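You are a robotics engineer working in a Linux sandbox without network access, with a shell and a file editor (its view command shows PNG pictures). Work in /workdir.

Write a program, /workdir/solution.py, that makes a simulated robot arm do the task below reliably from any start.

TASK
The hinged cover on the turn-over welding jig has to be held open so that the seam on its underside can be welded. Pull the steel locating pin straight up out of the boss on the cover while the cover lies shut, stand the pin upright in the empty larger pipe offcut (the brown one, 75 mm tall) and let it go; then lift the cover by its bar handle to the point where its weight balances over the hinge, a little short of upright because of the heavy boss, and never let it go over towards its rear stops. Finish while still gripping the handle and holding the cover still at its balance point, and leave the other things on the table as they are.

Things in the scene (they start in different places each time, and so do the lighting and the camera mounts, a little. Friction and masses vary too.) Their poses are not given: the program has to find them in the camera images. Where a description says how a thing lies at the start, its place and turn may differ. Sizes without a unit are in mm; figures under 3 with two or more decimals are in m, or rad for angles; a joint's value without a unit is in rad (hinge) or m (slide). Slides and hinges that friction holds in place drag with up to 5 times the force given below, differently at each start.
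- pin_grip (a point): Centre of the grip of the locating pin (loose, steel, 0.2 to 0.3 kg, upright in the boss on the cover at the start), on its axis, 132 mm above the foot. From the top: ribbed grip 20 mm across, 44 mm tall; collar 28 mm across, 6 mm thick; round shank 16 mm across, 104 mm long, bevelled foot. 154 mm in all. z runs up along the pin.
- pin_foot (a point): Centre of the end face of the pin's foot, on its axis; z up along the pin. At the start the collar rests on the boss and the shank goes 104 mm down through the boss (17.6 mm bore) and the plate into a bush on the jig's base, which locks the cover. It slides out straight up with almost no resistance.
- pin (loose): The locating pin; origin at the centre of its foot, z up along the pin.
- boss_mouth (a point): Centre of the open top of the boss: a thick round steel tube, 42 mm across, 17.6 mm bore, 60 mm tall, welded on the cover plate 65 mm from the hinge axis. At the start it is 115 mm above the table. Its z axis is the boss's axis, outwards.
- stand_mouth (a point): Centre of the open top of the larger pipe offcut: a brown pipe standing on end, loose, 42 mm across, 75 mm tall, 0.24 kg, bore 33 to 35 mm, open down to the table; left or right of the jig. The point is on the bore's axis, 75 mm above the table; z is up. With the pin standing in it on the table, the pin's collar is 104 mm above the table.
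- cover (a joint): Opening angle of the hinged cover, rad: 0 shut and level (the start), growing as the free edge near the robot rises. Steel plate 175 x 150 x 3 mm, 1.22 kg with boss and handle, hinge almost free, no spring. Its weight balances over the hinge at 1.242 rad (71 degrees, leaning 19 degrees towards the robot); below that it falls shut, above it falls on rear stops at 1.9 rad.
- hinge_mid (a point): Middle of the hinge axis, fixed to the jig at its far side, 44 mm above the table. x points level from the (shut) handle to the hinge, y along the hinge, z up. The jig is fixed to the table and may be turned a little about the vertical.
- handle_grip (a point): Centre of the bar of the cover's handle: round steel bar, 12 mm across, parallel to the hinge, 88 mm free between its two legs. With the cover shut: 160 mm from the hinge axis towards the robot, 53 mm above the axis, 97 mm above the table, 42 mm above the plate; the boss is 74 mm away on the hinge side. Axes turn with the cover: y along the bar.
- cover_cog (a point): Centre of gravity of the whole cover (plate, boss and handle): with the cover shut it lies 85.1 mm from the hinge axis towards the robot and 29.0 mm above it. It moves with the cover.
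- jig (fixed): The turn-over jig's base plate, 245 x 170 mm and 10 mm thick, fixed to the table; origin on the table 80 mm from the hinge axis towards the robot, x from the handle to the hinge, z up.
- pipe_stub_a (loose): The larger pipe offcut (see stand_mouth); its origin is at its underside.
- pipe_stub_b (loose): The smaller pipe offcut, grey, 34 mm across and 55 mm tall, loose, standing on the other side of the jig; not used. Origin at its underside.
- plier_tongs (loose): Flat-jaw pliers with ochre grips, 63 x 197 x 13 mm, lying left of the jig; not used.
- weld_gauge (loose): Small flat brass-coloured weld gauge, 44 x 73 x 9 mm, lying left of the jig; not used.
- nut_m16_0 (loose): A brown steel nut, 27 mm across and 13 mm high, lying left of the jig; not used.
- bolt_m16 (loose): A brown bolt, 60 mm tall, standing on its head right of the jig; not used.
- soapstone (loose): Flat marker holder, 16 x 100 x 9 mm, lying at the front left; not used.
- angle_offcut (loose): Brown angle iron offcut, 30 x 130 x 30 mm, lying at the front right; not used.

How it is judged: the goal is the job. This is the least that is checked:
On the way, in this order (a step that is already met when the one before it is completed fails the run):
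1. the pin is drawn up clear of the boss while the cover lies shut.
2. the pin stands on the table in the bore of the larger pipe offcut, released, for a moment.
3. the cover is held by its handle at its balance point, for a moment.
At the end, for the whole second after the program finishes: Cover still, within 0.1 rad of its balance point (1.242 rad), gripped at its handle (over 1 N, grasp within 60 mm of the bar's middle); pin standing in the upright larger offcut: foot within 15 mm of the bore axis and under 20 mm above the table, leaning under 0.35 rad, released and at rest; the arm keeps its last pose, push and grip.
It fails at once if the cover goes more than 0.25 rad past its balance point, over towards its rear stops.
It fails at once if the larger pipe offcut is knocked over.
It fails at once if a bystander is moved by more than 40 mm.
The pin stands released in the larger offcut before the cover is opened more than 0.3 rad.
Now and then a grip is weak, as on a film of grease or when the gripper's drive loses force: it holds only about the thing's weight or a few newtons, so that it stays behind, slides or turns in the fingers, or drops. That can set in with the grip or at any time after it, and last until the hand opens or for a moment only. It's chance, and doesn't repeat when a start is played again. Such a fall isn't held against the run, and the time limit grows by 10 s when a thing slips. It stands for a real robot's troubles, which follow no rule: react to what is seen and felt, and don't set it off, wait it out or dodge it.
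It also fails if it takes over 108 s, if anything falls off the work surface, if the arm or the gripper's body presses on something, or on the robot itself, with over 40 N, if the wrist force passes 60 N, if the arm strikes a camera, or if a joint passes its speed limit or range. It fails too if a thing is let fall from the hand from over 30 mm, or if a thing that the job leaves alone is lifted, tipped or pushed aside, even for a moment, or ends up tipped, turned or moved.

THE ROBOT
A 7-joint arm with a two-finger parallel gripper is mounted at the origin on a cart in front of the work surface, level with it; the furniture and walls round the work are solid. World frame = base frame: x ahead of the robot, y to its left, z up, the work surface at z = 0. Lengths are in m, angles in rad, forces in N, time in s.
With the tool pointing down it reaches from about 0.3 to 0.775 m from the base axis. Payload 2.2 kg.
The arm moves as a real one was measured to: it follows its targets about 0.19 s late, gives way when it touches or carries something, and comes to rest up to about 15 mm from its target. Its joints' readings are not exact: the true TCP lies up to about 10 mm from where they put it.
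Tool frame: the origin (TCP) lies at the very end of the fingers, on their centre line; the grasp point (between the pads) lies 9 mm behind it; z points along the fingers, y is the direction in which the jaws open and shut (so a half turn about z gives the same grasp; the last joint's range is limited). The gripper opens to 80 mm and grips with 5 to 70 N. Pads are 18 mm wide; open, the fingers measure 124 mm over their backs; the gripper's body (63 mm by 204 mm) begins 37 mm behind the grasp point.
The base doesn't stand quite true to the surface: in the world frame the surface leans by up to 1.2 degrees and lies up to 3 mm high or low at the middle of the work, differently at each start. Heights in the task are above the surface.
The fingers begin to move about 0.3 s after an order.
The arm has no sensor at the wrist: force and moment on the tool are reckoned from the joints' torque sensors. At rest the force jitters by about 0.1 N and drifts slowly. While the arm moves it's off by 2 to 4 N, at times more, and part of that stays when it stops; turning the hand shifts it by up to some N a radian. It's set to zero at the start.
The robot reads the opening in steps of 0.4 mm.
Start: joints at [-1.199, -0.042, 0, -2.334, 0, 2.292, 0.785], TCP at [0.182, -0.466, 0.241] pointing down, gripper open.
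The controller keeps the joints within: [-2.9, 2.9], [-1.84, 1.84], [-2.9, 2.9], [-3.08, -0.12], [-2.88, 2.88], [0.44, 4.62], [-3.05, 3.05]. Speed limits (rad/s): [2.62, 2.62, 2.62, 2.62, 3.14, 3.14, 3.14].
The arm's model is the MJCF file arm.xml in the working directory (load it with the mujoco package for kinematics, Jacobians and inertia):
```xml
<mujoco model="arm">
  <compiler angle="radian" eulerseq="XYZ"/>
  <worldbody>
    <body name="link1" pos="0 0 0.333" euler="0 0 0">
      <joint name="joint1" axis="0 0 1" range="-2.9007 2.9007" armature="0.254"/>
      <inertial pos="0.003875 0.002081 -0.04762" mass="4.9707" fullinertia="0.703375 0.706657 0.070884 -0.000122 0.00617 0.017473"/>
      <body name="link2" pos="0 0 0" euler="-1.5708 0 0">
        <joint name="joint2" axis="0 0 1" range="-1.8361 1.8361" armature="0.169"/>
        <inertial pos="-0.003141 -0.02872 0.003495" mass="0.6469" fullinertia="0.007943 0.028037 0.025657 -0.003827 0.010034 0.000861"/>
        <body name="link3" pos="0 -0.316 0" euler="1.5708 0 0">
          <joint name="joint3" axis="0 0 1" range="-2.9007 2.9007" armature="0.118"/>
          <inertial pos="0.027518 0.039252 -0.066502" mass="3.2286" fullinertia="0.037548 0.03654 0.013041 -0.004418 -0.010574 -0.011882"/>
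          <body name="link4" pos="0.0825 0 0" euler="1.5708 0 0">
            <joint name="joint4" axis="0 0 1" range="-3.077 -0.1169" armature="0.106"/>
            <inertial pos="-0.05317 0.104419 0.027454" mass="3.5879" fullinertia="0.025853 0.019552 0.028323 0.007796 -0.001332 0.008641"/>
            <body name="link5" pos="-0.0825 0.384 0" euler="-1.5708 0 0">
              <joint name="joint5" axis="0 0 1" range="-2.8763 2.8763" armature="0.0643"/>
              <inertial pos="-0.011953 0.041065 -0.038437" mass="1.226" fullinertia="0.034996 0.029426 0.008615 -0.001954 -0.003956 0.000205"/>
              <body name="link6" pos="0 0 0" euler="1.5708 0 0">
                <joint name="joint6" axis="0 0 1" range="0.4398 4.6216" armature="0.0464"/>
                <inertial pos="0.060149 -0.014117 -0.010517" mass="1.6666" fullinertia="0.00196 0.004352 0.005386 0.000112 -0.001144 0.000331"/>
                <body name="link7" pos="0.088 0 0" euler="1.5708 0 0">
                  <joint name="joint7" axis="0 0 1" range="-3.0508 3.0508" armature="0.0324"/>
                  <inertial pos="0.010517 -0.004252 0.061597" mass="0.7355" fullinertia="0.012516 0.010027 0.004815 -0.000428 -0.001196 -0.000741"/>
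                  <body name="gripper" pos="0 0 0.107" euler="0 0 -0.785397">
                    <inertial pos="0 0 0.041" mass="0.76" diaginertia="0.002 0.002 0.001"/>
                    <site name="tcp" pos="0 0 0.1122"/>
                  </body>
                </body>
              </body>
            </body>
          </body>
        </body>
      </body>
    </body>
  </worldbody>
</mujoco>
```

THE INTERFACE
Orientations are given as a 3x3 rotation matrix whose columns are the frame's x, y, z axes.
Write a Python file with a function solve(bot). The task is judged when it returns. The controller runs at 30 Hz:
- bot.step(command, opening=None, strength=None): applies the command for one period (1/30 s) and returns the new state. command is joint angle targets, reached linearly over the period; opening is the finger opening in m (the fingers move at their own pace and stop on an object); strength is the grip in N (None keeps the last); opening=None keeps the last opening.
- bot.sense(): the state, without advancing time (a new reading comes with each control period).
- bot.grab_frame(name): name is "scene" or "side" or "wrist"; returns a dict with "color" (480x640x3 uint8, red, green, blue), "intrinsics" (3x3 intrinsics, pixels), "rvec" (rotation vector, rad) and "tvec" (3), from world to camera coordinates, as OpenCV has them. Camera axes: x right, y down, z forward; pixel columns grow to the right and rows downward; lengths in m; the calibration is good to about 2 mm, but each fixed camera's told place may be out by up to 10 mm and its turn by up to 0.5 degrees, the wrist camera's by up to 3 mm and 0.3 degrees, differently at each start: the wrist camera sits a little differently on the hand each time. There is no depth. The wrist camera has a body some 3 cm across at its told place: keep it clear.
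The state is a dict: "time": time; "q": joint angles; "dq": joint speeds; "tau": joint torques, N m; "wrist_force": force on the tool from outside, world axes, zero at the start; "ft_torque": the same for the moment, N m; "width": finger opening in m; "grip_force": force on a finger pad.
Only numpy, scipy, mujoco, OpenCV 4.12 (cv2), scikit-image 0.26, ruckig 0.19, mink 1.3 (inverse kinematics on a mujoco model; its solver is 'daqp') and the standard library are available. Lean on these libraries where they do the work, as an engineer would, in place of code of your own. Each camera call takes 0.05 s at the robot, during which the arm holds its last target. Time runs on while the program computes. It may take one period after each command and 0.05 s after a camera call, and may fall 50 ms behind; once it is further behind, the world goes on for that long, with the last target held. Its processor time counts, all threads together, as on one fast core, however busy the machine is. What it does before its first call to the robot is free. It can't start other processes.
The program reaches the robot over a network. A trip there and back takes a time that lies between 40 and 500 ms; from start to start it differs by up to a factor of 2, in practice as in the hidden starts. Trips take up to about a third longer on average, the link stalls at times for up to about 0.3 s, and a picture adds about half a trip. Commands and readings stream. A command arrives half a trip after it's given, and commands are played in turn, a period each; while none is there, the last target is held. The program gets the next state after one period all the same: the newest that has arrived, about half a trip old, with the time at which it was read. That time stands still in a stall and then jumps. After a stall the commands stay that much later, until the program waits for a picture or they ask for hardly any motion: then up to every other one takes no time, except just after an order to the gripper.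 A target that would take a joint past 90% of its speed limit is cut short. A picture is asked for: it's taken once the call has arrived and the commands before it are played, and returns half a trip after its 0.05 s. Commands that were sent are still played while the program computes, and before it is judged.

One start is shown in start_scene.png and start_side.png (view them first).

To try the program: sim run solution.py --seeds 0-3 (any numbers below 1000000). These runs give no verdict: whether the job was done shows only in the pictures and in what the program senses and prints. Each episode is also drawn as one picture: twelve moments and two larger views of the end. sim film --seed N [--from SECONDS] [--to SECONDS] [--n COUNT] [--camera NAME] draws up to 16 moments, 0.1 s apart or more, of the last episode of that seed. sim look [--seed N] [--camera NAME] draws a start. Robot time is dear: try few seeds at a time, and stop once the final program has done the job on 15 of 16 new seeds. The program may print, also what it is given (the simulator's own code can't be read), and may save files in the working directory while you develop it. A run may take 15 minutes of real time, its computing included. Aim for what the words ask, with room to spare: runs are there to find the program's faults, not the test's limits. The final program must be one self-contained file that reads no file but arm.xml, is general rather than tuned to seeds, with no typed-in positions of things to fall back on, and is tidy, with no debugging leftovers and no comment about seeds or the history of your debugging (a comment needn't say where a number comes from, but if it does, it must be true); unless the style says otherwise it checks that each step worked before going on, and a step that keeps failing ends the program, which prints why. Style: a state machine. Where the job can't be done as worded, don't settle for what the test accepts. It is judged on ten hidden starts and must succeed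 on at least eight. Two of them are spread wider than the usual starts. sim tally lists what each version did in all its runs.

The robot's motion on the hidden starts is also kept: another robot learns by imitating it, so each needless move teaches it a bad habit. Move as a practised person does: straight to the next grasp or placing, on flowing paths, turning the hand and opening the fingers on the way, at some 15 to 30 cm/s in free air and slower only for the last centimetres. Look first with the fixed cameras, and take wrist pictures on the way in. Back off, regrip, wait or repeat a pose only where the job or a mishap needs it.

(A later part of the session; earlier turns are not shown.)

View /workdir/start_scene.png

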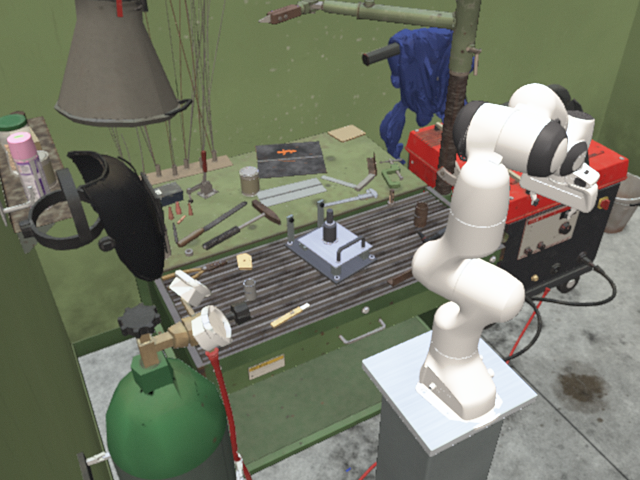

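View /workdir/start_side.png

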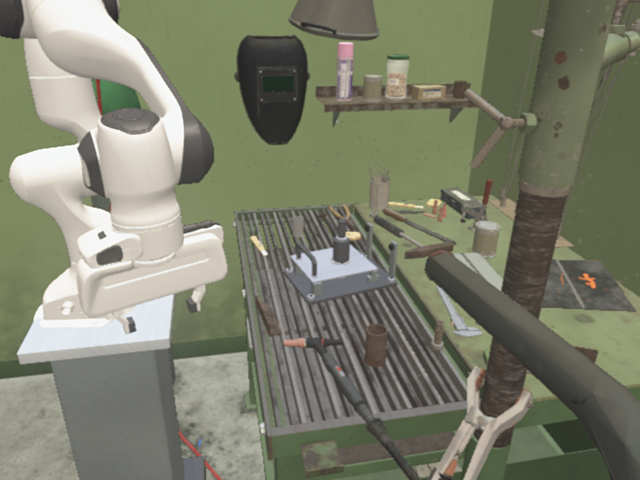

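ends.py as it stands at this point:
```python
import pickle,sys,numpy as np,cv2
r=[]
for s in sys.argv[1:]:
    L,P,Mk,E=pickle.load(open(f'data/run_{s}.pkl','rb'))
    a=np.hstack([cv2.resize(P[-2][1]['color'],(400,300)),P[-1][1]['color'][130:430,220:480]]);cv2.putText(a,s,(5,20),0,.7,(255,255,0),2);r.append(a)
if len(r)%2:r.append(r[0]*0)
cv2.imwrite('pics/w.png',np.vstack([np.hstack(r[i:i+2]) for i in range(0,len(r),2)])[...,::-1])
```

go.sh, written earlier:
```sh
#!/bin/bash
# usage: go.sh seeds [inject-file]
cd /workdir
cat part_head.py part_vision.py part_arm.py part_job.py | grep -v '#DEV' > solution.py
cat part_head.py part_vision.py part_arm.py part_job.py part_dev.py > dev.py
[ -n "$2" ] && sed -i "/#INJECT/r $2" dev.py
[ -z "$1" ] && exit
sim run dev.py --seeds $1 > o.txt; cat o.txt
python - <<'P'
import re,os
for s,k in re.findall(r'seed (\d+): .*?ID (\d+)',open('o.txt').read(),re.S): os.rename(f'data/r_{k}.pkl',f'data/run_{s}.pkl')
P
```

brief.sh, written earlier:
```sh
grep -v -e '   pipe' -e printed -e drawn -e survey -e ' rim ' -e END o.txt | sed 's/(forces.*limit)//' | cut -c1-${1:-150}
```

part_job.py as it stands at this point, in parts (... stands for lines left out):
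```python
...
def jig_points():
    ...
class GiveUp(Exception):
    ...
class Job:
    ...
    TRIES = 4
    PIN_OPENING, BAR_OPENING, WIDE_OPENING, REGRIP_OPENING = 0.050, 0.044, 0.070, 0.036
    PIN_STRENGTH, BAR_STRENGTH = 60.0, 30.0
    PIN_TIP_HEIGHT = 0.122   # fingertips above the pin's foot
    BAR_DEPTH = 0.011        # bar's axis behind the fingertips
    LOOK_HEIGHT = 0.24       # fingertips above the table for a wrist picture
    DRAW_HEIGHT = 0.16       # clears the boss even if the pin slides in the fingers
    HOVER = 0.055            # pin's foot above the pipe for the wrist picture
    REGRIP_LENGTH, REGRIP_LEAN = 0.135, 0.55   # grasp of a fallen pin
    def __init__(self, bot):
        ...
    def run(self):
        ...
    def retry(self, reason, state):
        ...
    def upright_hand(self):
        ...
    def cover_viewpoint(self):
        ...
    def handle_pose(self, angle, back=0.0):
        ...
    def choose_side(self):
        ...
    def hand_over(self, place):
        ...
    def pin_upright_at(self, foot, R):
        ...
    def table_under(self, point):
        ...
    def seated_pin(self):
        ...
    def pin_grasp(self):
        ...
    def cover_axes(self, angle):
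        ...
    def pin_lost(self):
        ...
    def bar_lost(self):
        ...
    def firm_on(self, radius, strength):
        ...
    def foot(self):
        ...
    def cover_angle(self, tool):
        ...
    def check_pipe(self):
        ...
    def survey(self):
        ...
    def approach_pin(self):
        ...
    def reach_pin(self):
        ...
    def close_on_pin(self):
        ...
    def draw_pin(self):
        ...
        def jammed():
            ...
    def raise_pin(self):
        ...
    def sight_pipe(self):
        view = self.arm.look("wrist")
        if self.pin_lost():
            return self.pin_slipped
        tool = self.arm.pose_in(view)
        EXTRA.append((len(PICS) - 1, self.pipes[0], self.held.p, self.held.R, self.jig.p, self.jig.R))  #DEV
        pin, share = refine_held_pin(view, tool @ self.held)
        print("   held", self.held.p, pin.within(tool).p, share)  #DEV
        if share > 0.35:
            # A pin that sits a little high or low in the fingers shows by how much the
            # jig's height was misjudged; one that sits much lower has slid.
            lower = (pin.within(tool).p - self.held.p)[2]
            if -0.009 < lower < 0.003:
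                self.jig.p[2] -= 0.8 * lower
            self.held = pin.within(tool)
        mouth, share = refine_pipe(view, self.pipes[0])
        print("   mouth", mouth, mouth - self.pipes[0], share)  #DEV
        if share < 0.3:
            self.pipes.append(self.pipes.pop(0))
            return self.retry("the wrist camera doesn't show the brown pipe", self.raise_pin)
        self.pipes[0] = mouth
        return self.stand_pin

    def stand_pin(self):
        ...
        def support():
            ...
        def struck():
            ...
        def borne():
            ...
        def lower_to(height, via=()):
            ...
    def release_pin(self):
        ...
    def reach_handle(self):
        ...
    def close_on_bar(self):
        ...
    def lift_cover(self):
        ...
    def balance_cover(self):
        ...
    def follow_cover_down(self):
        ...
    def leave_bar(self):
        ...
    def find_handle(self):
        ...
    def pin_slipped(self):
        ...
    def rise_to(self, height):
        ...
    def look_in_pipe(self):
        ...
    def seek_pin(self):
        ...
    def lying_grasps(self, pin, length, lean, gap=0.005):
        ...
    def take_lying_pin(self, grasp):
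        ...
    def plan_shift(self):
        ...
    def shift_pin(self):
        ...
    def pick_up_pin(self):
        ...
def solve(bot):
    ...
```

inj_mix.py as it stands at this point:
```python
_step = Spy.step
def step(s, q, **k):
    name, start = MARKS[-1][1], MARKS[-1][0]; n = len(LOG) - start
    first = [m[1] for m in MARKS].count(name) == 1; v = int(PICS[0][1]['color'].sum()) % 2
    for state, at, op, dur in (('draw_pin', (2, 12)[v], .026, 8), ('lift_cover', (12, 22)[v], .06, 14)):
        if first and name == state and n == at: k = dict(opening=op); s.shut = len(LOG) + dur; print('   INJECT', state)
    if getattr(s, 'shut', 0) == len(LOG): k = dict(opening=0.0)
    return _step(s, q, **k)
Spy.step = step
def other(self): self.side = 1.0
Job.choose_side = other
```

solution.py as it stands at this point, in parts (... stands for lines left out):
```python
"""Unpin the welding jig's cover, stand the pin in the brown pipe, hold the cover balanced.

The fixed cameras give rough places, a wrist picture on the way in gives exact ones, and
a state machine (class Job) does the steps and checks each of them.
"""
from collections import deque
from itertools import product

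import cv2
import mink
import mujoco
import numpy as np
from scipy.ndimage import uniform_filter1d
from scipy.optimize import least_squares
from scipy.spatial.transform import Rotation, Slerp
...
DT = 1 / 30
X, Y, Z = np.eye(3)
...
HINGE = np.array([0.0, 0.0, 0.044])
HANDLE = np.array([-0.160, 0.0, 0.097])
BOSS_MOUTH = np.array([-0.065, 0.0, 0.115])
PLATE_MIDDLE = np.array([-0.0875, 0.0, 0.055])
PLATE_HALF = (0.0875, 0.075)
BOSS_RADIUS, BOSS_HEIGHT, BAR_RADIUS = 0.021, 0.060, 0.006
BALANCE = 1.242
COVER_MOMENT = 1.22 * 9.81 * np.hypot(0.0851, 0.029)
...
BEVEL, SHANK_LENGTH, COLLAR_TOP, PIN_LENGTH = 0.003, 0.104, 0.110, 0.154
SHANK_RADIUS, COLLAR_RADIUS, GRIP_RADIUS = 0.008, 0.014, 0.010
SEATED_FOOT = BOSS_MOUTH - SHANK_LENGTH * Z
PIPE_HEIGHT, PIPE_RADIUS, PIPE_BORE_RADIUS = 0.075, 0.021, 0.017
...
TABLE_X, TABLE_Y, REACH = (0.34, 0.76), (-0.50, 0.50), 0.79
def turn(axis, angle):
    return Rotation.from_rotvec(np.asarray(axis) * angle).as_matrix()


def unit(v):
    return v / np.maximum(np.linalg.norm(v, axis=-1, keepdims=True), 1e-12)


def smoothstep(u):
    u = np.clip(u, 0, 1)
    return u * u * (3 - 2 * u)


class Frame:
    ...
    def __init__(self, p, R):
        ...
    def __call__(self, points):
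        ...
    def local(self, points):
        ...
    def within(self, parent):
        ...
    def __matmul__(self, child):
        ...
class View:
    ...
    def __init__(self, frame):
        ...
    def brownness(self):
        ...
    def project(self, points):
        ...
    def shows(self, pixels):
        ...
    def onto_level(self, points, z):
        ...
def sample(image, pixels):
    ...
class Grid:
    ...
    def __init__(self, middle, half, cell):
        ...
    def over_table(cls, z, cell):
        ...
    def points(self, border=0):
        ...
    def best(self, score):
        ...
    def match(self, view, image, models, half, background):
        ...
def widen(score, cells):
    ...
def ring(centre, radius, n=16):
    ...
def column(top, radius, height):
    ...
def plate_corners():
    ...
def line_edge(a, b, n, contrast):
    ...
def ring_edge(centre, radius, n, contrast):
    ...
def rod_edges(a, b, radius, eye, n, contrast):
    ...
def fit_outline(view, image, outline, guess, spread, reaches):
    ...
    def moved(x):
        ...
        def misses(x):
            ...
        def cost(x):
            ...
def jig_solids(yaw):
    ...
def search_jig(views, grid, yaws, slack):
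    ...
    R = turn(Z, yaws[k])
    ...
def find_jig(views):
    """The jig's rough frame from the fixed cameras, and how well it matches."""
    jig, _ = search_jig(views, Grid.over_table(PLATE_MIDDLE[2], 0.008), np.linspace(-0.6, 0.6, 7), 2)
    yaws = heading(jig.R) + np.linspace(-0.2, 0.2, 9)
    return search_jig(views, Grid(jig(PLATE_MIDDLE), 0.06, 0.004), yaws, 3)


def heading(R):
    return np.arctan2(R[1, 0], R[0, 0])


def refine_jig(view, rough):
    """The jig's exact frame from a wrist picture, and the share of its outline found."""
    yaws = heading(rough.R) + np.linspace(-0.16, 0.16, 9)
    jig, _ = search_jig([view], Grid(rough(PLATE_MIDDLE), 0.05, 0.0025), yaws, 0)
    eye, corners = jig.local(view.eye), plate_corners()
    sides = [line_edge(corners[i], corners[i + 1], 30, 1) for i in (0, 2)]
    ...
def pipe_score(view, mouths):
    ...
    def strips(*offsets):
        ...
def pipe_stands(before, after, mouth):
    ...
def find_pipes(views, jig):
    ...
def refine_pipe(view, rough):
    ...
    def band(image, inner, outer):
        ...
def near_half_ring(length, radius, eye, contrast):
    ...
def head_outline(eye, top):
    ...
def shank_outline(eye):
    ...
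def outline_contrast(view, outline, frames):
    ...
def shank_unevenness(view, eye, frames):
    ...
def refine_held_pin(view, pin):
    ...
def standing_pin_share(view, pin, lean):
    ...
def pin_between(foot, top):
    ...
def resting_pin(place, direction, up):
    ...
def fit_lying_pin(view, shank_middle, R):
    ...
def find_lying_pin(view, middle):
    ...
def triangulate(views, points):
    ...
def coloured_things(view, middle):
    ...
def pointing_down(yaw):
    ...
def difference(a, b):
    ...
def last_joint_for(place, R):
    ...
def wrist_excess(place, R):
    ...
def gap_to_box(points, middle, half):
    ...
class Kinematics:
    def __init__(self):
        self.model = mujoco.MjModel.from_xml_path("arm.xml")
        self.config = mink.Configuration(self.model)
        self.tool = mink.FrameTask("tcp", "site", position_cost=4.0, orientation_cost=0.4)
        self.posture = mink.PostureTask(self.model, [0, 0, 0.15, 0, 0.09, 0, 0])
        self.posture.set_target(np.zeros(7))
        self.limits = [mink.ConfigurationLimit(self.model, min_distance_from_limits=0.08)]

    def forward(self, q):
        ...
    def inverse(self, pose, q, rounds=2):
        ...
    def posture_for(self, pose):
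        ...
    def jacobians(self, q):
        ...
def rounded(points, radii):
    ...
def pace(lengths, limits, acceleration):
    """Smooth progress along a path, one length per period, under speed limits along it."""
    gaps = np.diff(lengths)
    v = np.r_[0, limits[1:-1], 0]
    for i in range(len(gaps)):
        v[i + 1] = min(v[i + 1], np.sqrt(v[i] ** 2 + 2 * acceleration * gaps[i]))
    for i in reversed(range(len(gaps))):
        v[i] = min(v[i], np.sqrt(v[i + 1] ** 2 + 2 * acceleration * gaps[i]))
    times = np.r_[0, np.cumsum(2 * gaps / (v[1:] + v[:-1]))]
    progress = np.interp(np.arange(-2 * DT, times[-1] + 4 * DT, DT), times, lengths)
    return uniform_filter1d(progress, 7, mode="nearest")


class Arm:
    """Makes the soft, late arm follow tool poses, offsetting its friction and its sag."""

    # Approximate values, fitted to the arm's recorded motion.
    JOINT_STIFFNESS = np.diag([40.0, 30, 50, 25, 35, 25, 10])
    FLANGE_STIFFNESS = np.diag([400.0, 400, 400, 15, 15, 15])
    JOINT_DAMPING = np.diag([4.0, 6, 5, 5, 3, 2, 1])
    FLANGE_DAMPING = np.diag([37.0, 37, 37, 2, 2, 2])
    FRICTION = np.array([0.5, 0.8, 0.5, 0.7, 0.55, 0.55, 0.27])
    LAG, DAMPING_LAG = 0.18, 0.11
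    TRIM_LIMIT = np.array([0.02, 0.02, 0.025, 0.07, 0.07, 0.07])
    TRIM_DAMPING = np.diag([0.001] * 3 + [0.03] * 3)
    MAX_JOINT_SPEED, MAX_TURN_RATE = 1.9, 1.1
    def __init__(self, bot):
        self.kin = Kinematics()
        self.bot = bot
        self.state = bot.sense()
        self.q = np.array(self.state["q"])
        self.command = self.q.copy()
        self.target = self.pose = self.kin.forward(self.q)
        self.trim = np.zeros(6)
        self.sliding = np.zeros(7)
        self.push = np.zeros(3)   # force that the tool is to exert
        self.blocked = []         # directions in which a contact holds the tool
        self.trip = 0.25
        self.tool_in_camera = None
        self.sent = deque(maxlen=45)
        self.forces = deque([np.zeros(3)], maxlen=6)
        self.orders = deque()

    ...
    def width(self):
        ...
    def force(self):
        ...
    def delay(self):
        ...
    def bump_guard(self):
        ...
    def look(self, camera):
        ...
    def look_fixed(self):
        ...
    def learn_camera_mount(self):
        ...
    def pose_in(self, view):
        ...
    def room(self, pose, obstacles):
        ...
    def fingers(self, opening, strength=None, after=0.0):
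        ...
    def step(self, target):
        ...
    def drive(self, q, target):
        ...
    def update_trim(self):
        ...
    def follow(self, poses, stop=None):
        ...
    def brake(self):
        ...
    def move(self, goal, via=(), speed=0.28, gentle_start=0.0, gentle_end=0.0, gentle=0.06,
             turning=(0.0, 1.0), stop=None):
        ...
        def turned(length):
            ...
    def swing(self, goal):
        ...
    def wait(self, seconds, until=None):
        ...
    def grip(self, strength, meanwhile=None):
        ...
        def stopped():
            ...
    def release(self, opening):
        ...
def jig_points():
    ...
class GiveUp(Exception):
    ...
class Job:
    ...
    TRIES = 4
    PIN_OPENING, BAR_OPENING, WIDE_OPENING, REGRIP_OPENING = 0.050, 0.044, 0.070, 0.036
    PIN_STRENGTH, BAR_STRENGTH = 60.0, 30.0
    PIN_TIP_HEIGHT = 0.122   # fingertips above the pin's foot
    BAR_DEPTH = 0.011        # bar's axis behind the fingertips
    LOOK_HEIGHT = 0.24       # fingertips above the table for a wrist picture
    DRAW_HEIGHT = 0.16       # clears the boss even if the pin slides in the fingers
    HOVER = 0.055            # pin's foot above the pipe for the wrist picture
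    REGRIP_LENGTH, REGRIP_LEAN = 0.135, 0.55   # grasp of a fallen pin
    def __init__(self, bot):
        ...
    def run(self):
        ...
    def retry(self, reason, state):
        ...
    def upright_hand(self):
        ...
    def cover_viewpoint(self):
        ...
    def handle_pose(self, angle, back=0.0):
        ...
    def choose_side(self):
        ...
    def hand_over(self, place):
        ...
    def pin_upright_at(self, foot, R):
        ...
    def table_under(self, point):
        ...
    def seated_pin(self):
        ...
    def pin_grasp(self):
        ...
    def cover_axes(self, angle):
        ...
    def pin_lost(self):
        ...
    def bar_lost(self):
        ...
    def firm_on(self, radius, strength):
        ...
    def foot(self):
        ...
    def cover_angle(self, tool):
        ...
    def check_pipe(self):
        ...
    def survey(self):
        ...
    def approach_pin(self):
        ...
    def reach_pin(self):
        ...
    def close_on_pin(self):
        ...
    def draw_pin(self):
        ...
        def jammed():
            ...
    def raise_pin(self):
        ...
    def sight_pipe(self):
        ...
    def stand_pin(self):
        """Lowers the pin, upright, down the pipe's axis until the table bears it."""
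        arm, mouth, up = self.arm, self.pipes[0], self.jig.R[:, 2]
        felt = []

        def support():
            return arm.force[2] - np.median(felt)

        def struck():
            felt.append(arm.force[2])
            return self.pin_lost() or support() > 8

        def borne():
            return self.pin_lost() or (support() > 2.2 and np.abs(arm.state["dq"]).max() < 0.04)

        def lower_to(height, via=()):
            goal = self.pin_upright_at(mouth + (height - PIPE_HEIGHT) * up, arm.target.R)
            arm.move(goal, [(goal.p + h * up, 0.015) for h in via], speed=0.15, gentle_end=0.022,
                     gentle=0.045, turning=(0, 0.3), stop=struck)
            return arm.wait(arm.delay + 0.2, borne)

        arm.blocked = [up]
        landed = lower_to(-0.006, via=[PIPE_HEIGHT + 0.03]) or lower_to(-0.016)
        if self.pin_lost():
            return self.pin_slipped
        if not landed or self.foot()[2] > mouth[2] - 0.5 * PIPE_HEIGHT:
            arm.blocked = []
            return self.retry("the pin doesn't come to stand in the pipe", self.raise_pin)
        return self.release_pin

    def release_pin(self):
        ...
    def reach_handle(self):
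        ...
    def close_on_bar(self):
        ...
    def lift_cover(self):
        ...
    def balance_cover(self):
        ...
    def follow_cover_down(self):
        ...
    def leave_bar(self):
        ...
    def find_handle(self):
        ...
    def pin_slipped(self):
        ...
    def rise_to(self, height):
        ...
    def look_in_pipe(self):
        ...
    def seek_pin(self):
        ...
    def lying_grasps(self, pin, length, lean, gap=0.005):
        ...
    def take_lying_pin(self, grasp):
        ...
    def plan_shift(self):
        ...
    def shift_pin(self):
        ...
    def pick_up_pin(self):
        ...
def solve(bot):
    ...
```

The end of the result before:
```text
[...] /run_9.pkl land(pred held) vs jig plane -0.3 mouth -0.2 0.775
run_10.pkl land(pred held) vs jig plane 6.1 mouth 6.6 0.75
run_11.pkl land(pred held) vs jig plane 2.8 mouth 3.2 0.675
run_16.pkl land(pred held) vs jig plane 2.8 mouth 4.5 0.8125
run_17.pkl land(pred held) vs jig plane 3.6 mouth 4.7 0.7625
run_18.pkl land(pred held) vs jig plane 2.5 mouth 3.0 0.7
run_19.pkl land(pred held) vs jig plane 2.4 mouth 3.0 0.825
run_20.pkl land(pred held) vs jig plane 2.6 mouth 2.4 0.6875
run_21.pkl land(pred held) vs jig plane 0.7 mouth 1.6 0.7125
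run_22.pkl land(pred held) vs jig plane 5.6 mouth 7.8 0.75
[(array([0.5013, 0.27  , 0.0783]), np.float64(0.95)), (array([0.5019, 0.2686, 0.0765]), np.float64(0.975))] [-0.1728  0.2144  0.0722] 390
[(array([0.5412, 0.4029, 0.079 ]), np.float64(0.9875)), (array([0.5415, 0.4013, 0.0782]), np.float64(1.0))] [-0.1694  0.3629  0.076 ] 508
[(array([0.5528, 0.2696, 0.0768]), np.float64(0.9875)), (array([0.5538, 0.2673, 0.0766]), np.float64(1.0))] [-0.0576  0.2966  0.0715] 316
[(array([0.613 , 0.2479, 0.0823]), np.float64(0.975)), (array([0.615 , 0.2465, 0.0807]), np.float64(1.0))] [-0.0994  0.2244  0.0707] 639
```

```bash
cd /workdir; python - <<'E'
s=open('part_job.py').read()
a=s.index("        if share > 0.35:\n            # A pin that sits");b=s.index("        mouth, share = refine_pipe(view, self.pipes[0])")
s=s[:a]+'''        held = pin.within(tool) if share > 0.35 else self.held
        # A pin that sits a little high or low in the fingers shows by how much the camera
        # misjudges heights; one that sits much lower has slid.
        lower = held.p[2] - self.held.p[2]
        correction = -0.8 * lower * Z * (-0.009 < lower < 0.003)
        self.held = held
        self.jig.p += correction
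'''+s[b:]
s=s.replace("        self.pipes[0] = mouth\n        return self.stand_pin","        self.pipes[0] = mouth + correction\n        return self.stand_pin")
open('part_job.py','w').write(s)
s=open('inj_mix.py').read()
s=s.replace("'shut', 0)","'shut', -1)").replace("(12, 22)[v], .06, 14","(4, 20)[v], .08, 24").replace("Job.choose_side = other\n","")
open('inj_mix.py','w').write(s)
E
./go.sh 20-21 inj_mix.py >/dev/null; bash brief.sh 130; python ends.py 20 21; sim tally | tail -2; awk 'length>100 {print FILENAME": "FNR": "$0}' part_{head,vision,arm,job}.py | grep -v DEV
```

View /workdir/pics/w.png

```text
seed 20: ran (32.97 s, 0.1 s of it while the program computed)
  peaks : {'wrist_N': 15.57, 'joint_speed': 0.4}
       jig [ 0.6095 -0.012   0.    ] 0.0 0.8076607 -1.0 0.19446666666666668
    0.98 approach_pin w=0.0803 g=0.0
       jig [ 0.6095 -0.0044  0.0048] [-0.0045 -0.0084  0.0143] 0.6176470588235294 0.6666666666666666
    4.10 reach_pin w=0.0499 g=0.0
    5.32 close_on_pin w=0.0499 g=0.0
    6.27 draw_pin w=0.0191 g=60.0
       INJECT draw_pin
    7.72 pin_slipped w=0.0031 g=0.0
    Trying again: the pin slips out of the fingers.
    8.37 approach_pin w=0.0090 g=0.0
       jig [ 0.6098 -0.0045  0.005 ] [-0.0032 -0.0089  0.0136] 0.6352941176470588 0.7083333333333334
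    9.55 reach_pin w=0.0499 g=0.0
    10.81 close_on_pin w=0.0499 g=0.0
    11.75 draw_pin w=0.0191 g=60.0
    14.45 sight_pipe w=0.0191 g=60.0
       held [-0.0008  0.      0.1232] [-0.0011  0.0007  0.1168] 0.4166666666666667
       mouth [ 0.5958 -0.3351  0.0845] [-0.004   0.0004  0.0052] 0.6625
    14.80 stand_pin w=0.0191 g=60.0
       foot [ 0.0016  0.0034 -0.073 ] 3.777361331066099 True
    16.47 release_pin w=0.0191 g=60.0
    17.07 reach_handle w=0.0246 g=0.0
    19.70 close_on_bar w=0.0441 g=0.0
       stands 0.61848074
    20.63 lift_cover w=0.0113 g=30.0
       INJECT lift_cover
    22.88 balance_cover w=0.0585 g=0.0
       bar [ 0.002  -0.0046  0.1697] 1.2629112188482792 0.00273 0.0 0.0029071033817144563
    Trying again: the handle slips out of the fingers.
    23.45 follow_cover_down w=0.0027 g=0.0
    26.58 close_on_bar w=0.0601 g=0.0
    27.68 lift_cover w=0.0113 g=30.0
    29.92 balance_cover w=0.0113 g=30.0
       bar [-0.0012 -0.0034  0.1738] 1.2439311714189554 0.01131 30.002781450748444 0.001903382766427253
    Done: the cover is held at 1.244 rad.
       WEAK 3 [(7.19, 16.7), (17.0, 4.8), (21.85, 2.3)]
seed 21: ran (36.23 s)
  peaks : {'wrist_N': 14.42, 'joint_speed': 0.42}
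       jig [ 0.6598 -0.0054  0.    ] -0.2 0.80351496 -1.0 0.31106666666666666
    1.41 approach_pin w=0.0803 g=0.0
       jig [ 0.6613 -0.0146  0.0036] [-0.0066  0.0056 -0.206 ] 0.711764705882353 0.8611111111111112
    4.76 reach_pin w=0.0499 g=0.0
    6.00 close_on_pin w=0.0499 g=0.0
    7.07 draw_pin w=0.0191 g=60.0
       INJECT draw_pin
    8.74 pin_slipped w=0.0027 g=0.0
    Trying again: the pin slips out of the fingers.
    9.58 approach_pin w=0.0090 g=0.0
       jig [ 0.6614 -0.0151  0.0038] [-0.0065  0.0046 -0.2074] 0.7294117647058823 0.8333333333333334
    11.20 reach_pin w=0.0499 g=0.0
    12.47 close_on_pin w=0.0499 g=0.0
    13.58 draw_pin w=0.0187 g=60.0
    16.07 sight_pipe w=0.0187 g=60.0
       held [-0.002   0.      0.1231] [-0.0021  0.0008  0.1164] 0.5729166666666666
       mouth [ 0.5758 -0.2793  0.0826] [-0.0006 -0.0032  0.0035] 0.7625
    16.65 stand_pin w=0.0187 g=60.0
       foot [ 0.0006  0.0008 -0.0741] 2.6338515880954247 True
    18.54 release_pin w=0.0187 g=60.0
    19.25 reach_handle w=0.0246 g=0.0
    21.68 close_on_bar w=0.0441 g=0.0
       stands 0.7331178
    22.77 lift_cover w=0.0113 g=30.0
       INJECT lift_cover
    25.00 balance_cover w=0.0714 g=0.0
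       bar [ 0.0024 -0.0005  0.1705] 1.2650896905785638 0.00273 0.0 0.006563136264449868
    Trying again: the handle slips out of the fingers.
    25.70 follow_cover_down w=0.0027 g=0.0
    28.96 close_on_bar w=0.0601 g=0.0
    30.22 lift_cover w=0.0113 g=30.0
    32.47 balance_cover w=0.0113 g=30.0
       bar [-0.0017 -0.0029  0.1709] 1.2408988481253407 0.01131 30.00024139881134 0.0016651994627556307
    Done: the cover is held at 1.241 rad.
       WEAK 3 [(8.22, 5.5), (19.18, 16.3), (24.09, 1.8)]
2 run
version 13, dev.py: 2 runs, on seeds 20-21; peak wrist force 16 N, highest fall 24 mm, largest shift of a thing to be left alone 0 mm
The program as it stands hasn't run.
part_vision.py: 175:     jig, _ = search_jig(views, Grid.over_table(PLATE_MIDDLE[2], 0.008), np.linspace(-0.6, 0.6, 7), 2)
part_vision.py: 376:     steel = cv2.morphologyEx(np.maximum(steel, np.median(steel)), cv2.MORPH_TOPHAT, np.ones((31, 31)))
part_arm.py: 55:         return self.inverse(pose, [bearing, 0.3, 0, -2.0, 0, 2.4, np.clip(last, -2.9, 2.9)], rounds=25)
part_arm.py: 194:         self.command = self.command + change / max(1, np.abs(change).max() / DT / self.MAX_JOINT_SPEED)
part_arm.py: 251:         limits = np.where((lengths < gentle_start) | (lengths > along[-1] - gentle_end), gentle, speed)
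part_job.py: 65:         return Frame(self.jig([BOSS_MOUTH[0], 0.02 * self.side, self.LOOK_HEIGHT]), self.upright_hand())
part_job.py: 363:         for mouth, state in ((self.jig(BOSS_MOUTH), self.approach_pin), (self.pipes[0], self.look_in_pipe)):
part_job.py: 411:         self.obstacles = np.vstack([self.jig(jig_points()), coloured_things(views[0], middle), *pipe])
part_job.py: 423:         poses = [Frame(pin(length * Z) + 0.006 * approach, np.c_[np.cross(jaw, approach), jaw, approach])
part_job.py: 444:         grasps = [g for length in (0.085, 0.135, 0.06, 0.04) for g in self.lying_grasps(pin, length, 0.0)]
part_job.py: 446:         options = product(Grid(middle, 0.14, 0.02).points().reshape(-1, 3), np.linspace(-1.5, 1.5, 7))
part_job.py: 447:         for place, angle in sorted(options, key=lambda o: np.linalg.norm(o[0] - middle) + 0.03 * abs(o[1])):
part_job.py: 449:             if (not TABLE_X[0] + 0.12 < place[0] < TABLE_X[1] - 0.12 or abs(place[1]) > TABLE_Y[1] - 0.12
part_job.py: 450:                     or gap_to_box(laid.local(self.obstacles), PIN_LENGTH / 2 * Z, [0.1, 0.03, 0.085]) < 0
part_job.py: 455:                 if arm.room(goal, self.obstacles) > 0.005 and abs(arm.kin.posture_for(grasp)[6] - angle) < 2.7:
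```

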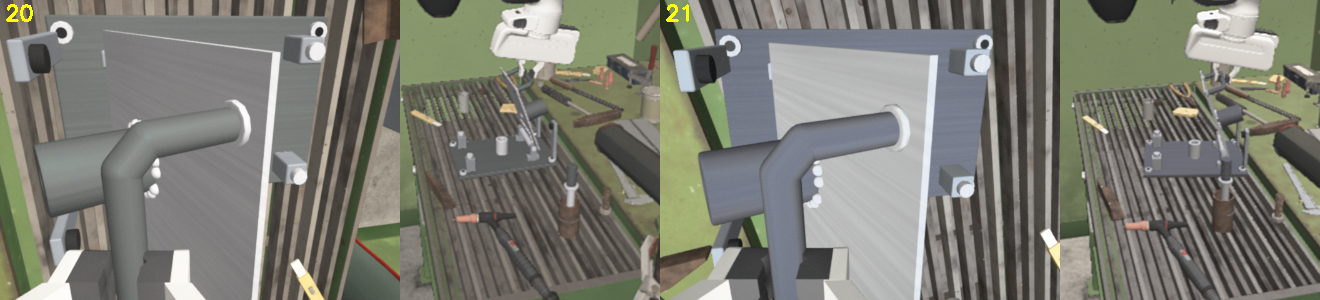

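```bash
cd /workdir; python - <<'E'
def sub(fn,*pairs):
    s=open(fn).read()
    for a,b in pairs:
        assert a in s,a
        s=s.replace(a,b)
    open(fn,'w').write(s)
sub('part_vision.py',
("    jig, _ = search_jig(views, Grid.over_table(PLATE_MIDDLE[2], 0.008), np","    table = Grid.over_table(PLATE_MIDDLE[2], 0.008)\n    jig, _ = search_jig(views, table, np"),
("    steel = cv2.morphologyEx(np.maximum(steel, np.median(steel)), cv2","    steel = np.maximum(steel, np.median(steel))\n    steel = cv2.morphologyEx(steel, cv2"),
("def heading(R):\n    return np.arctan2(R[1, 0], R[0, 0])\n\n\n",""))
sub('part_head.py',("def smoothstep","def heading(R):\n    return np.arctan2(R[1, 0], R[0, 0])\n\n\ndef smoothstep"),
("a state machine (class Job) does the steps and checks each of them.\n","""a state machine (class Job) does the steps and checks each of them:

    survey, approach_pin, reach_pin, close_on_pin, draw_pin, sight_pipe, stand_pin,
    release_pin, reach_handle, close_on_bar, lift_cover, balance_cover

The other states deal with a slip or a fall and lead back into this chain.
"""))
sub('part_arm.py',
("        return self.inverse(pose, [bearing, 0.3, 0, -2.0, 0, 2.4, np.clip(last, -2.9, 2.9)], rounds=25)","        guess = [bearing, 0.3, 0, -2.0, 0, 2.4, np.clip(last, -2.9, 2.9)]\n        return self.inverse(pose, guess, rounds=25)"),
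("        self.command = self.command + change / max(1, np.abs(change).max() / DT / self.MAX_JOINT_SPEED)","        haste = np.abs(change).max() / DT / self.MAX_JOINT_SPEED\n        self.command = self.command + change / max(1, haste)"),
("        limits = np.where((lengths < gentle_start) | (lengths > along[-1] - gentle_end), gentle, speed)","        slow = (lengths < gentle_start) | (lengths > along[-1] - gentle_end)\n        limits = np.where(slow, gentle, speed)"),
("    # Approximate values, fitted to the arm's recorded motion.","    # An approximate model of the arm's controller and joints."),
("        self.posture = mink","        # Keeping joints 3 and 5 near zero carries the arm calmly through its singularities.\n        self.posture = mink"),
("        self.trim = np.zeros(6)\n        self.sliding = np.zeros(7)\n","        self.sliding = np.zeros(7)\n        self.trim = np.zeros(6)   # learnt offset that brings the tool onto its target\n"))
sub('part_job.py',
("        return Frame(self.jig([BOSS_MOUTH[0], 0.02 * self.side, self.LOOK_HEIGHT]), self.upright_hand())","        place = self.jig([BOSS_MOUTH[0], 0.02 * self.side, self.LOOK_HEIGHT])\n        return Frame(place, self.upright_hand())"),
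("self.approach_pin), (self.pipes[0], self.look_in_pipe)):","self.approach_pin),\n                             (self.pipes[0], self.look_in_pipe)):"),
("        self.obstacles = np.vstack([self.jig(jig_points()), coloured_things(views[0], middle), *pipe])","        loose = coloured_things(views[0], middle)\n        self.obstacles = np.vstack([self.jig(jig_points()), loose, *pipe])"),
("        poses = [Frame(pin(length * Z) + 0.006 * approach, np.c_[np.cross(jaw, approach), jaw, approach])\n                 for jaw in (y, -y)]","        tips = pin(length * Z) + 0.006 * approach\n        poses = [Frame(tips, np.c_[np.cross(jaw, approach), jaw, approach]) for jaw in (y, -y)]"),
("0.06, 0.04) for g in","0.06, 0.04)\n                  for g in"),
("""        options = product(Grid(middle, 0.14, 0.02).points().reshape(-1, 3), np.linspace(-1.5, 1.5, 7))
        for place, angle in sorted(options, key=lambda o: np.linalg.norm(o[0] - middle) + 0.03 * abs(o[1])):
""","""        places = [p for p in Grid(middle, 0.14, 0.02).points().reshape(-1, 3)
                  if TABLE_X[0] + 0.12 < p[0] < TABLE_X[1] - 0.12 and abs(p[1]) < TABLE_Y[1] - 0.12]
        options = sorted(product(places, np.linspace(-1.5, 1.5, 7)),
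                         key=lambda o: np.linalg.norm(o[0] - middle) + 0.03 * abs(o[1]))
        for place, angle in options:
"""),
("""            if (not TABLE_X[0] + 0.12 < place[0] < TABLE_X[1] - 0.12 or abs(place[1]) > TABLE_Y[1] - 0.12
                    or gap_to_box(laid.local(self.obstacles), PIN""","""            around = laid.local(self.obstacles)
            if (gap_to_box(around, PIN"""),
("                if arm.room(goal, self.obstacles) > 0.005 and abs(arm.kin.posture_for(grasp)[6] - angle) < 2.7:","                if (arm.room(goal, self.obstacles) > 0.005\n                        and abs(arm.kin.posture_for(grasp)[6] - angle) < 2.7):"),
("self.foot()[2] > mouth[2] - 0.5 * PIPE_HEIGHT","self.foot()[2] > mouth[2] - PIPE_HEIGHT + 0.022"))
E
./go.sh; grep -n -i -e seed -e DEV -e todo -e 'LOG' -e print solution.py; python -m pyflakes solution.py 2>&1 | head; sim run solution.py --seeds 100-107 | tee final1.txt | sed 's/(forces.*limit)//' | grep -v printed
cat > ends2.py <<'E'
import re,sys,cv2,numpy as np
r=[]
for s,f in re.findall(r'seed (\d+) drawn, picture: (\S+)',open(sys.argv[1]).read()):
    a=cv2.imread(f)[675:];a=np.hstack([cv2.resize(a[:,:600],(400,300)),a[110:410,800:1080]]);a=(255*(a/255.)**.7).astype(np.uint8);cv2.putText(a,s,(5,20),0,.7,(0,255,255),2);r.append(a)
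if len(r)%2:r.append(r[0]*0)
cv2.imwrite('pics/w.png',np.vstack([np.hstack(r[i:i+2]) for i in range(0,len(r),2)]))
E
python ends2.py final1.txt
```

View /workdir/pics/w.png

```text
329:    level_red = np.log(sample(red, pixels) + 20)
453:    steel = cv2.morphologyEx(steel, cv2.MORPH_TOPHAT, np.ones((31, 31)))
831:            print(f"Giving up: {reason}.")
837:        print(f"Trying again: {reason}.")
1104:        print(f"Done: the cover is held at {self.cover_angle(arm.pose):.3f} rad.")
seed 100: ran (19.82 s)
  peaks : {'wrist_N': 13.88, 'joint_speed': 0.41}
    Done: the cover is held at 1.239 rad.
seed 101: ran (19.37 s)
  peaks : {'wrist_N': 14.18, 'joint_speed': 0.44}
    Done: the cover is held at 1.234 rad.
seed 102: ran (19.7 s)
  peaks : {'wrist_N': 15.19, 'joint_speed': 0.4}
    Done: the cover is held at 1.230 rad.
seed 103: ran (27.55 s)
  peaks : {'wrist_N': 14.3, 'joint_speed': 0.36}
    Trying again: the pin slips out of the fingers.
    Done: the cover is held at 1.233 rad.
seed 104: ran (20.93 s)
  peaks : {'wrist_N': 14.32, 'joint_speed': 0.42}
    Done: the cover is held at 1.242 rad.
seed 105: ran (20.53 s)
  peaks : {'wrist_N': 13.81, 'joint_speed': 0.37}
    Done: the cover is held at 1.224 rad.
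seed 106: ran (19.5 s)
  peaks : {'wrist_N': 13.62, 'joint_speed': 0.43}
    Done: the cover is held at 1.231 rad.
seed 107: ran (20.13 s)
  peaks : {'wrist_N': 13.35, 'joint_speed': 0.42}
    Done: the cover is held at 1.228 rad.
seed 100 drawn, picture: /workdir/pics/film_54_100.png
seed 101 drawn, picture: /workdir/pics/film_54_101.png
seed 102 drawn, picture: /workdir/pics/film_54_102.png
seed 103 drawn, picture: /workdir/pics/film_54_103.png
seed 104 drawn, picture: /workdir/pics/film_54_104.png
seed 105 drawn, picture: /workdir/pics/film_54_105.png
seed 106 drawn, picture: /workdir/pics/film_54_106.png
seed 107 drawn, picture: /workdir/pics/film_54_107.png
8 run
```

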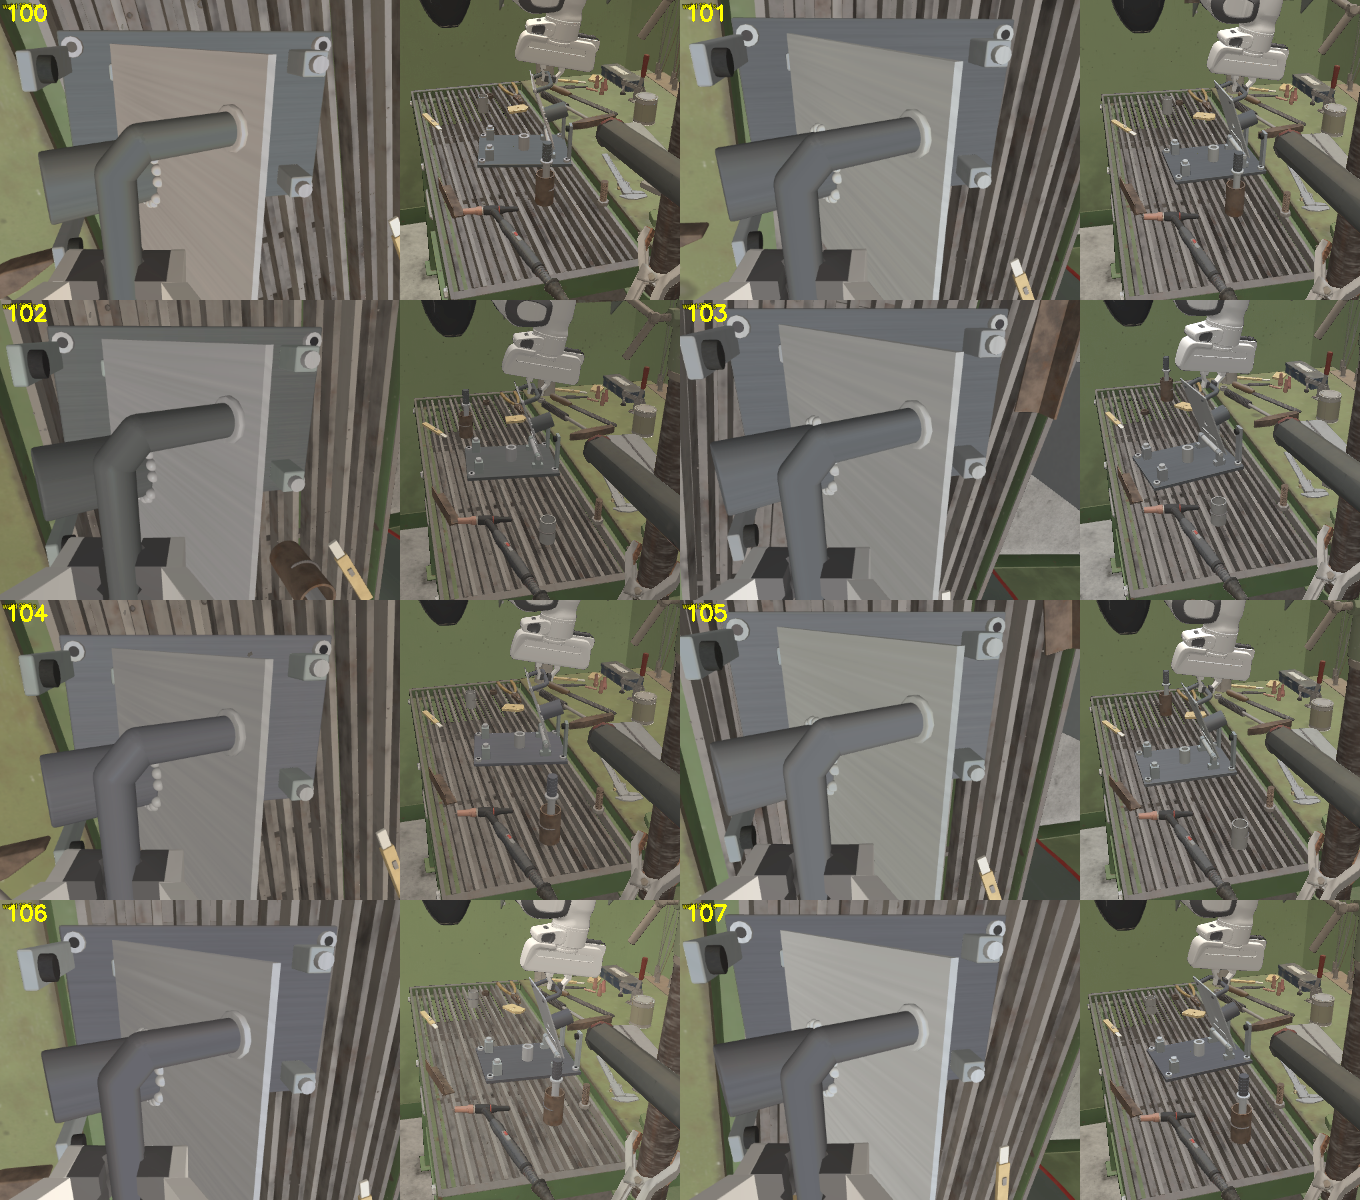

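```bash
cd /workdir; sim run solution.py --seeds 108-115 | tee final2.txt | sed 's/(forces.*limit)//' | grep -v -e printed -e drawn; python ends2.py final2.txt; sim tally | tail -2
cat > t19.py <<'E'
from dev import *
import sys
for fn in sys.argv[1:]:
    L,P,Mk,E=pickle.load(open(fn,'rb'));j=Frame(*E[0][4:6]);v=View(P[-2][1]);c=plate_corners()
    o=line_edge(c[1]*[1,.2,1],c[2],40,1);o[:,:3]-=HINGE;A=np.arange(1.1,1.4,.002)
    g=[]
    for a in A:
        px=v.project((j@Frame(HINGE,turn(Y,a)))(o[:,:3]-.0015*Z))[None];g.append((2*sample(v.gray,px)-sample(v.gray,px+[11,0])-sample(v.gray,px-[11,0])).mean())
    x,_,z=j.local(Frame(*L[-1][3:5])(-.012*Z))-HINGE
    print(fn,'seen',A[np.argmax(g)].round(3),'from joints',(np.arctan2(z,-x)-.3199).round(3))
E
python t19.py keep/run_{4,5,6,7,8,10,11}.pkl data/run_{19,20,21,22}.pkl
```

View /workdir/pics/w.png

```text
seed 108: ran (20.23 s)
  peaks : {'wrist_N': 15.0, 'joint_speed': 0.43}
    Done: the cover is held at 1.233 rad.
seed 109: ran (20.88 s)
  peaks : {'wrist_N': 14.09, 'joint_speed': 0.42}
    Done: the cover is held at 1.227 rad.
seed 110: ran (19.71 s)
  peaks : {'wrist_N': 14.12, 'joint_speed': 0.49}
    Done: the cover is held at 1.238 rad.
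seed 111: ran (19.98 s)
  peaks : {'wrist_N': 13.46, 'joint_speed': 0.44}
    Done: the cover is held at 1.223 rad.
seed 112: ran (19.17 s)
  peaks : {'wrist_N': 15.09, 'joint_speed': 0.42}
    Done: the cover is held at 1.237 rad.
seed 113: ran (21.23 s)
  peaks : {'wrist_N': 14.54, 'joint_speed': 0.38}
    Done: the cover is held at 1.233 rad.
seed 114: ran (19.54 s)
  peaks : {'wrist_N': 14.16, 'joint_speed': 0.43}
    Done: the cover is held at 1.233 rad.
seed 115: ran (20.95 s)
  peaks : {'wrist_N': 13.52, 'joint_speed': 0.45}
    Done: the cover is held at 1.223 rad.
8 run
version 13, dev.py: 2 runs, on seeds 20-21; peak wrist force 16 N, highest fall 24 mm, largest shift of a thing to be left alone 0 mm
version 14, solution.py as it stands: 16 runs, on seeds 100-115; peak wrist force 15 N, highest fall 0 mm, largest shift of a thing to be left alone 0 mm
keep/run_4.pkl seen 1.23 from joints 1.23
keep/run_5.pkl seen 1.224 from joints 1.228
keep/run_6.pkl seen 1.23 from joints 1.233
keep/run_7.pkl seen 1.244 from joints 1.238
keep/run_8.pkl seen 1.246 from joints 1.237
keep/run_10.pkl seen 1.25 from joints 1.239
keep/run_11.pkl seen 1.226 from joints 1.234
data/run_19.pkl seen 1.256 from joints 1.246
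data/run_20.pkl seen 1.24 from joints 1.245
data/run_21.pkl seen 1.248 from joints 1.242
data/run_22.pkl seen 1.224 from joints 1.229
```

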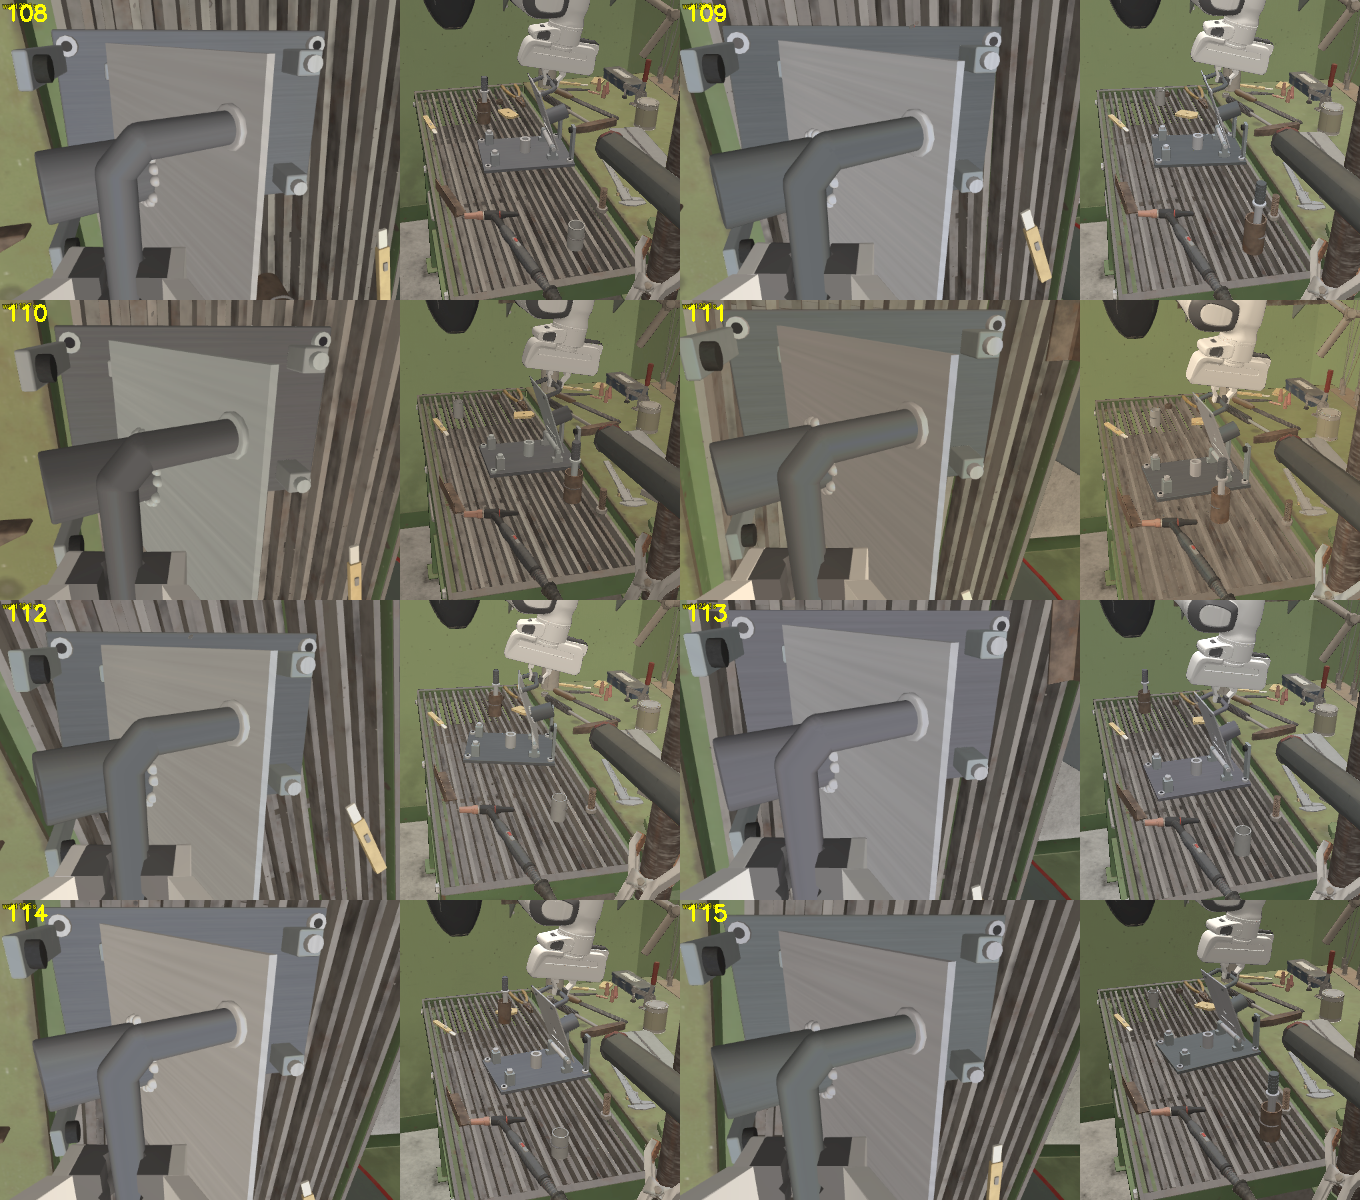

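```bash
cd /workdir; mkdir -p scratch; mv part_*.py probe?.py t[0-9]*.py inj_*.py dev.py vis.py pl.py plot.py ends.py ends2.py go.sh brief.sh o.txt final?.txt data keep scratch/; python -c "import solution"; rm -rf __pycache__; ls; sim tally | tail -1
```

```text
arm.xml
pics
scratch
solution.py
start_scene.png
start_side.png
version 14, solution.py as it stands: 16 runs, on seeds 100-115; peak wrist force 15 N, highest fall 0 mm, largest shift of a thing to be left alone 0 mm
```

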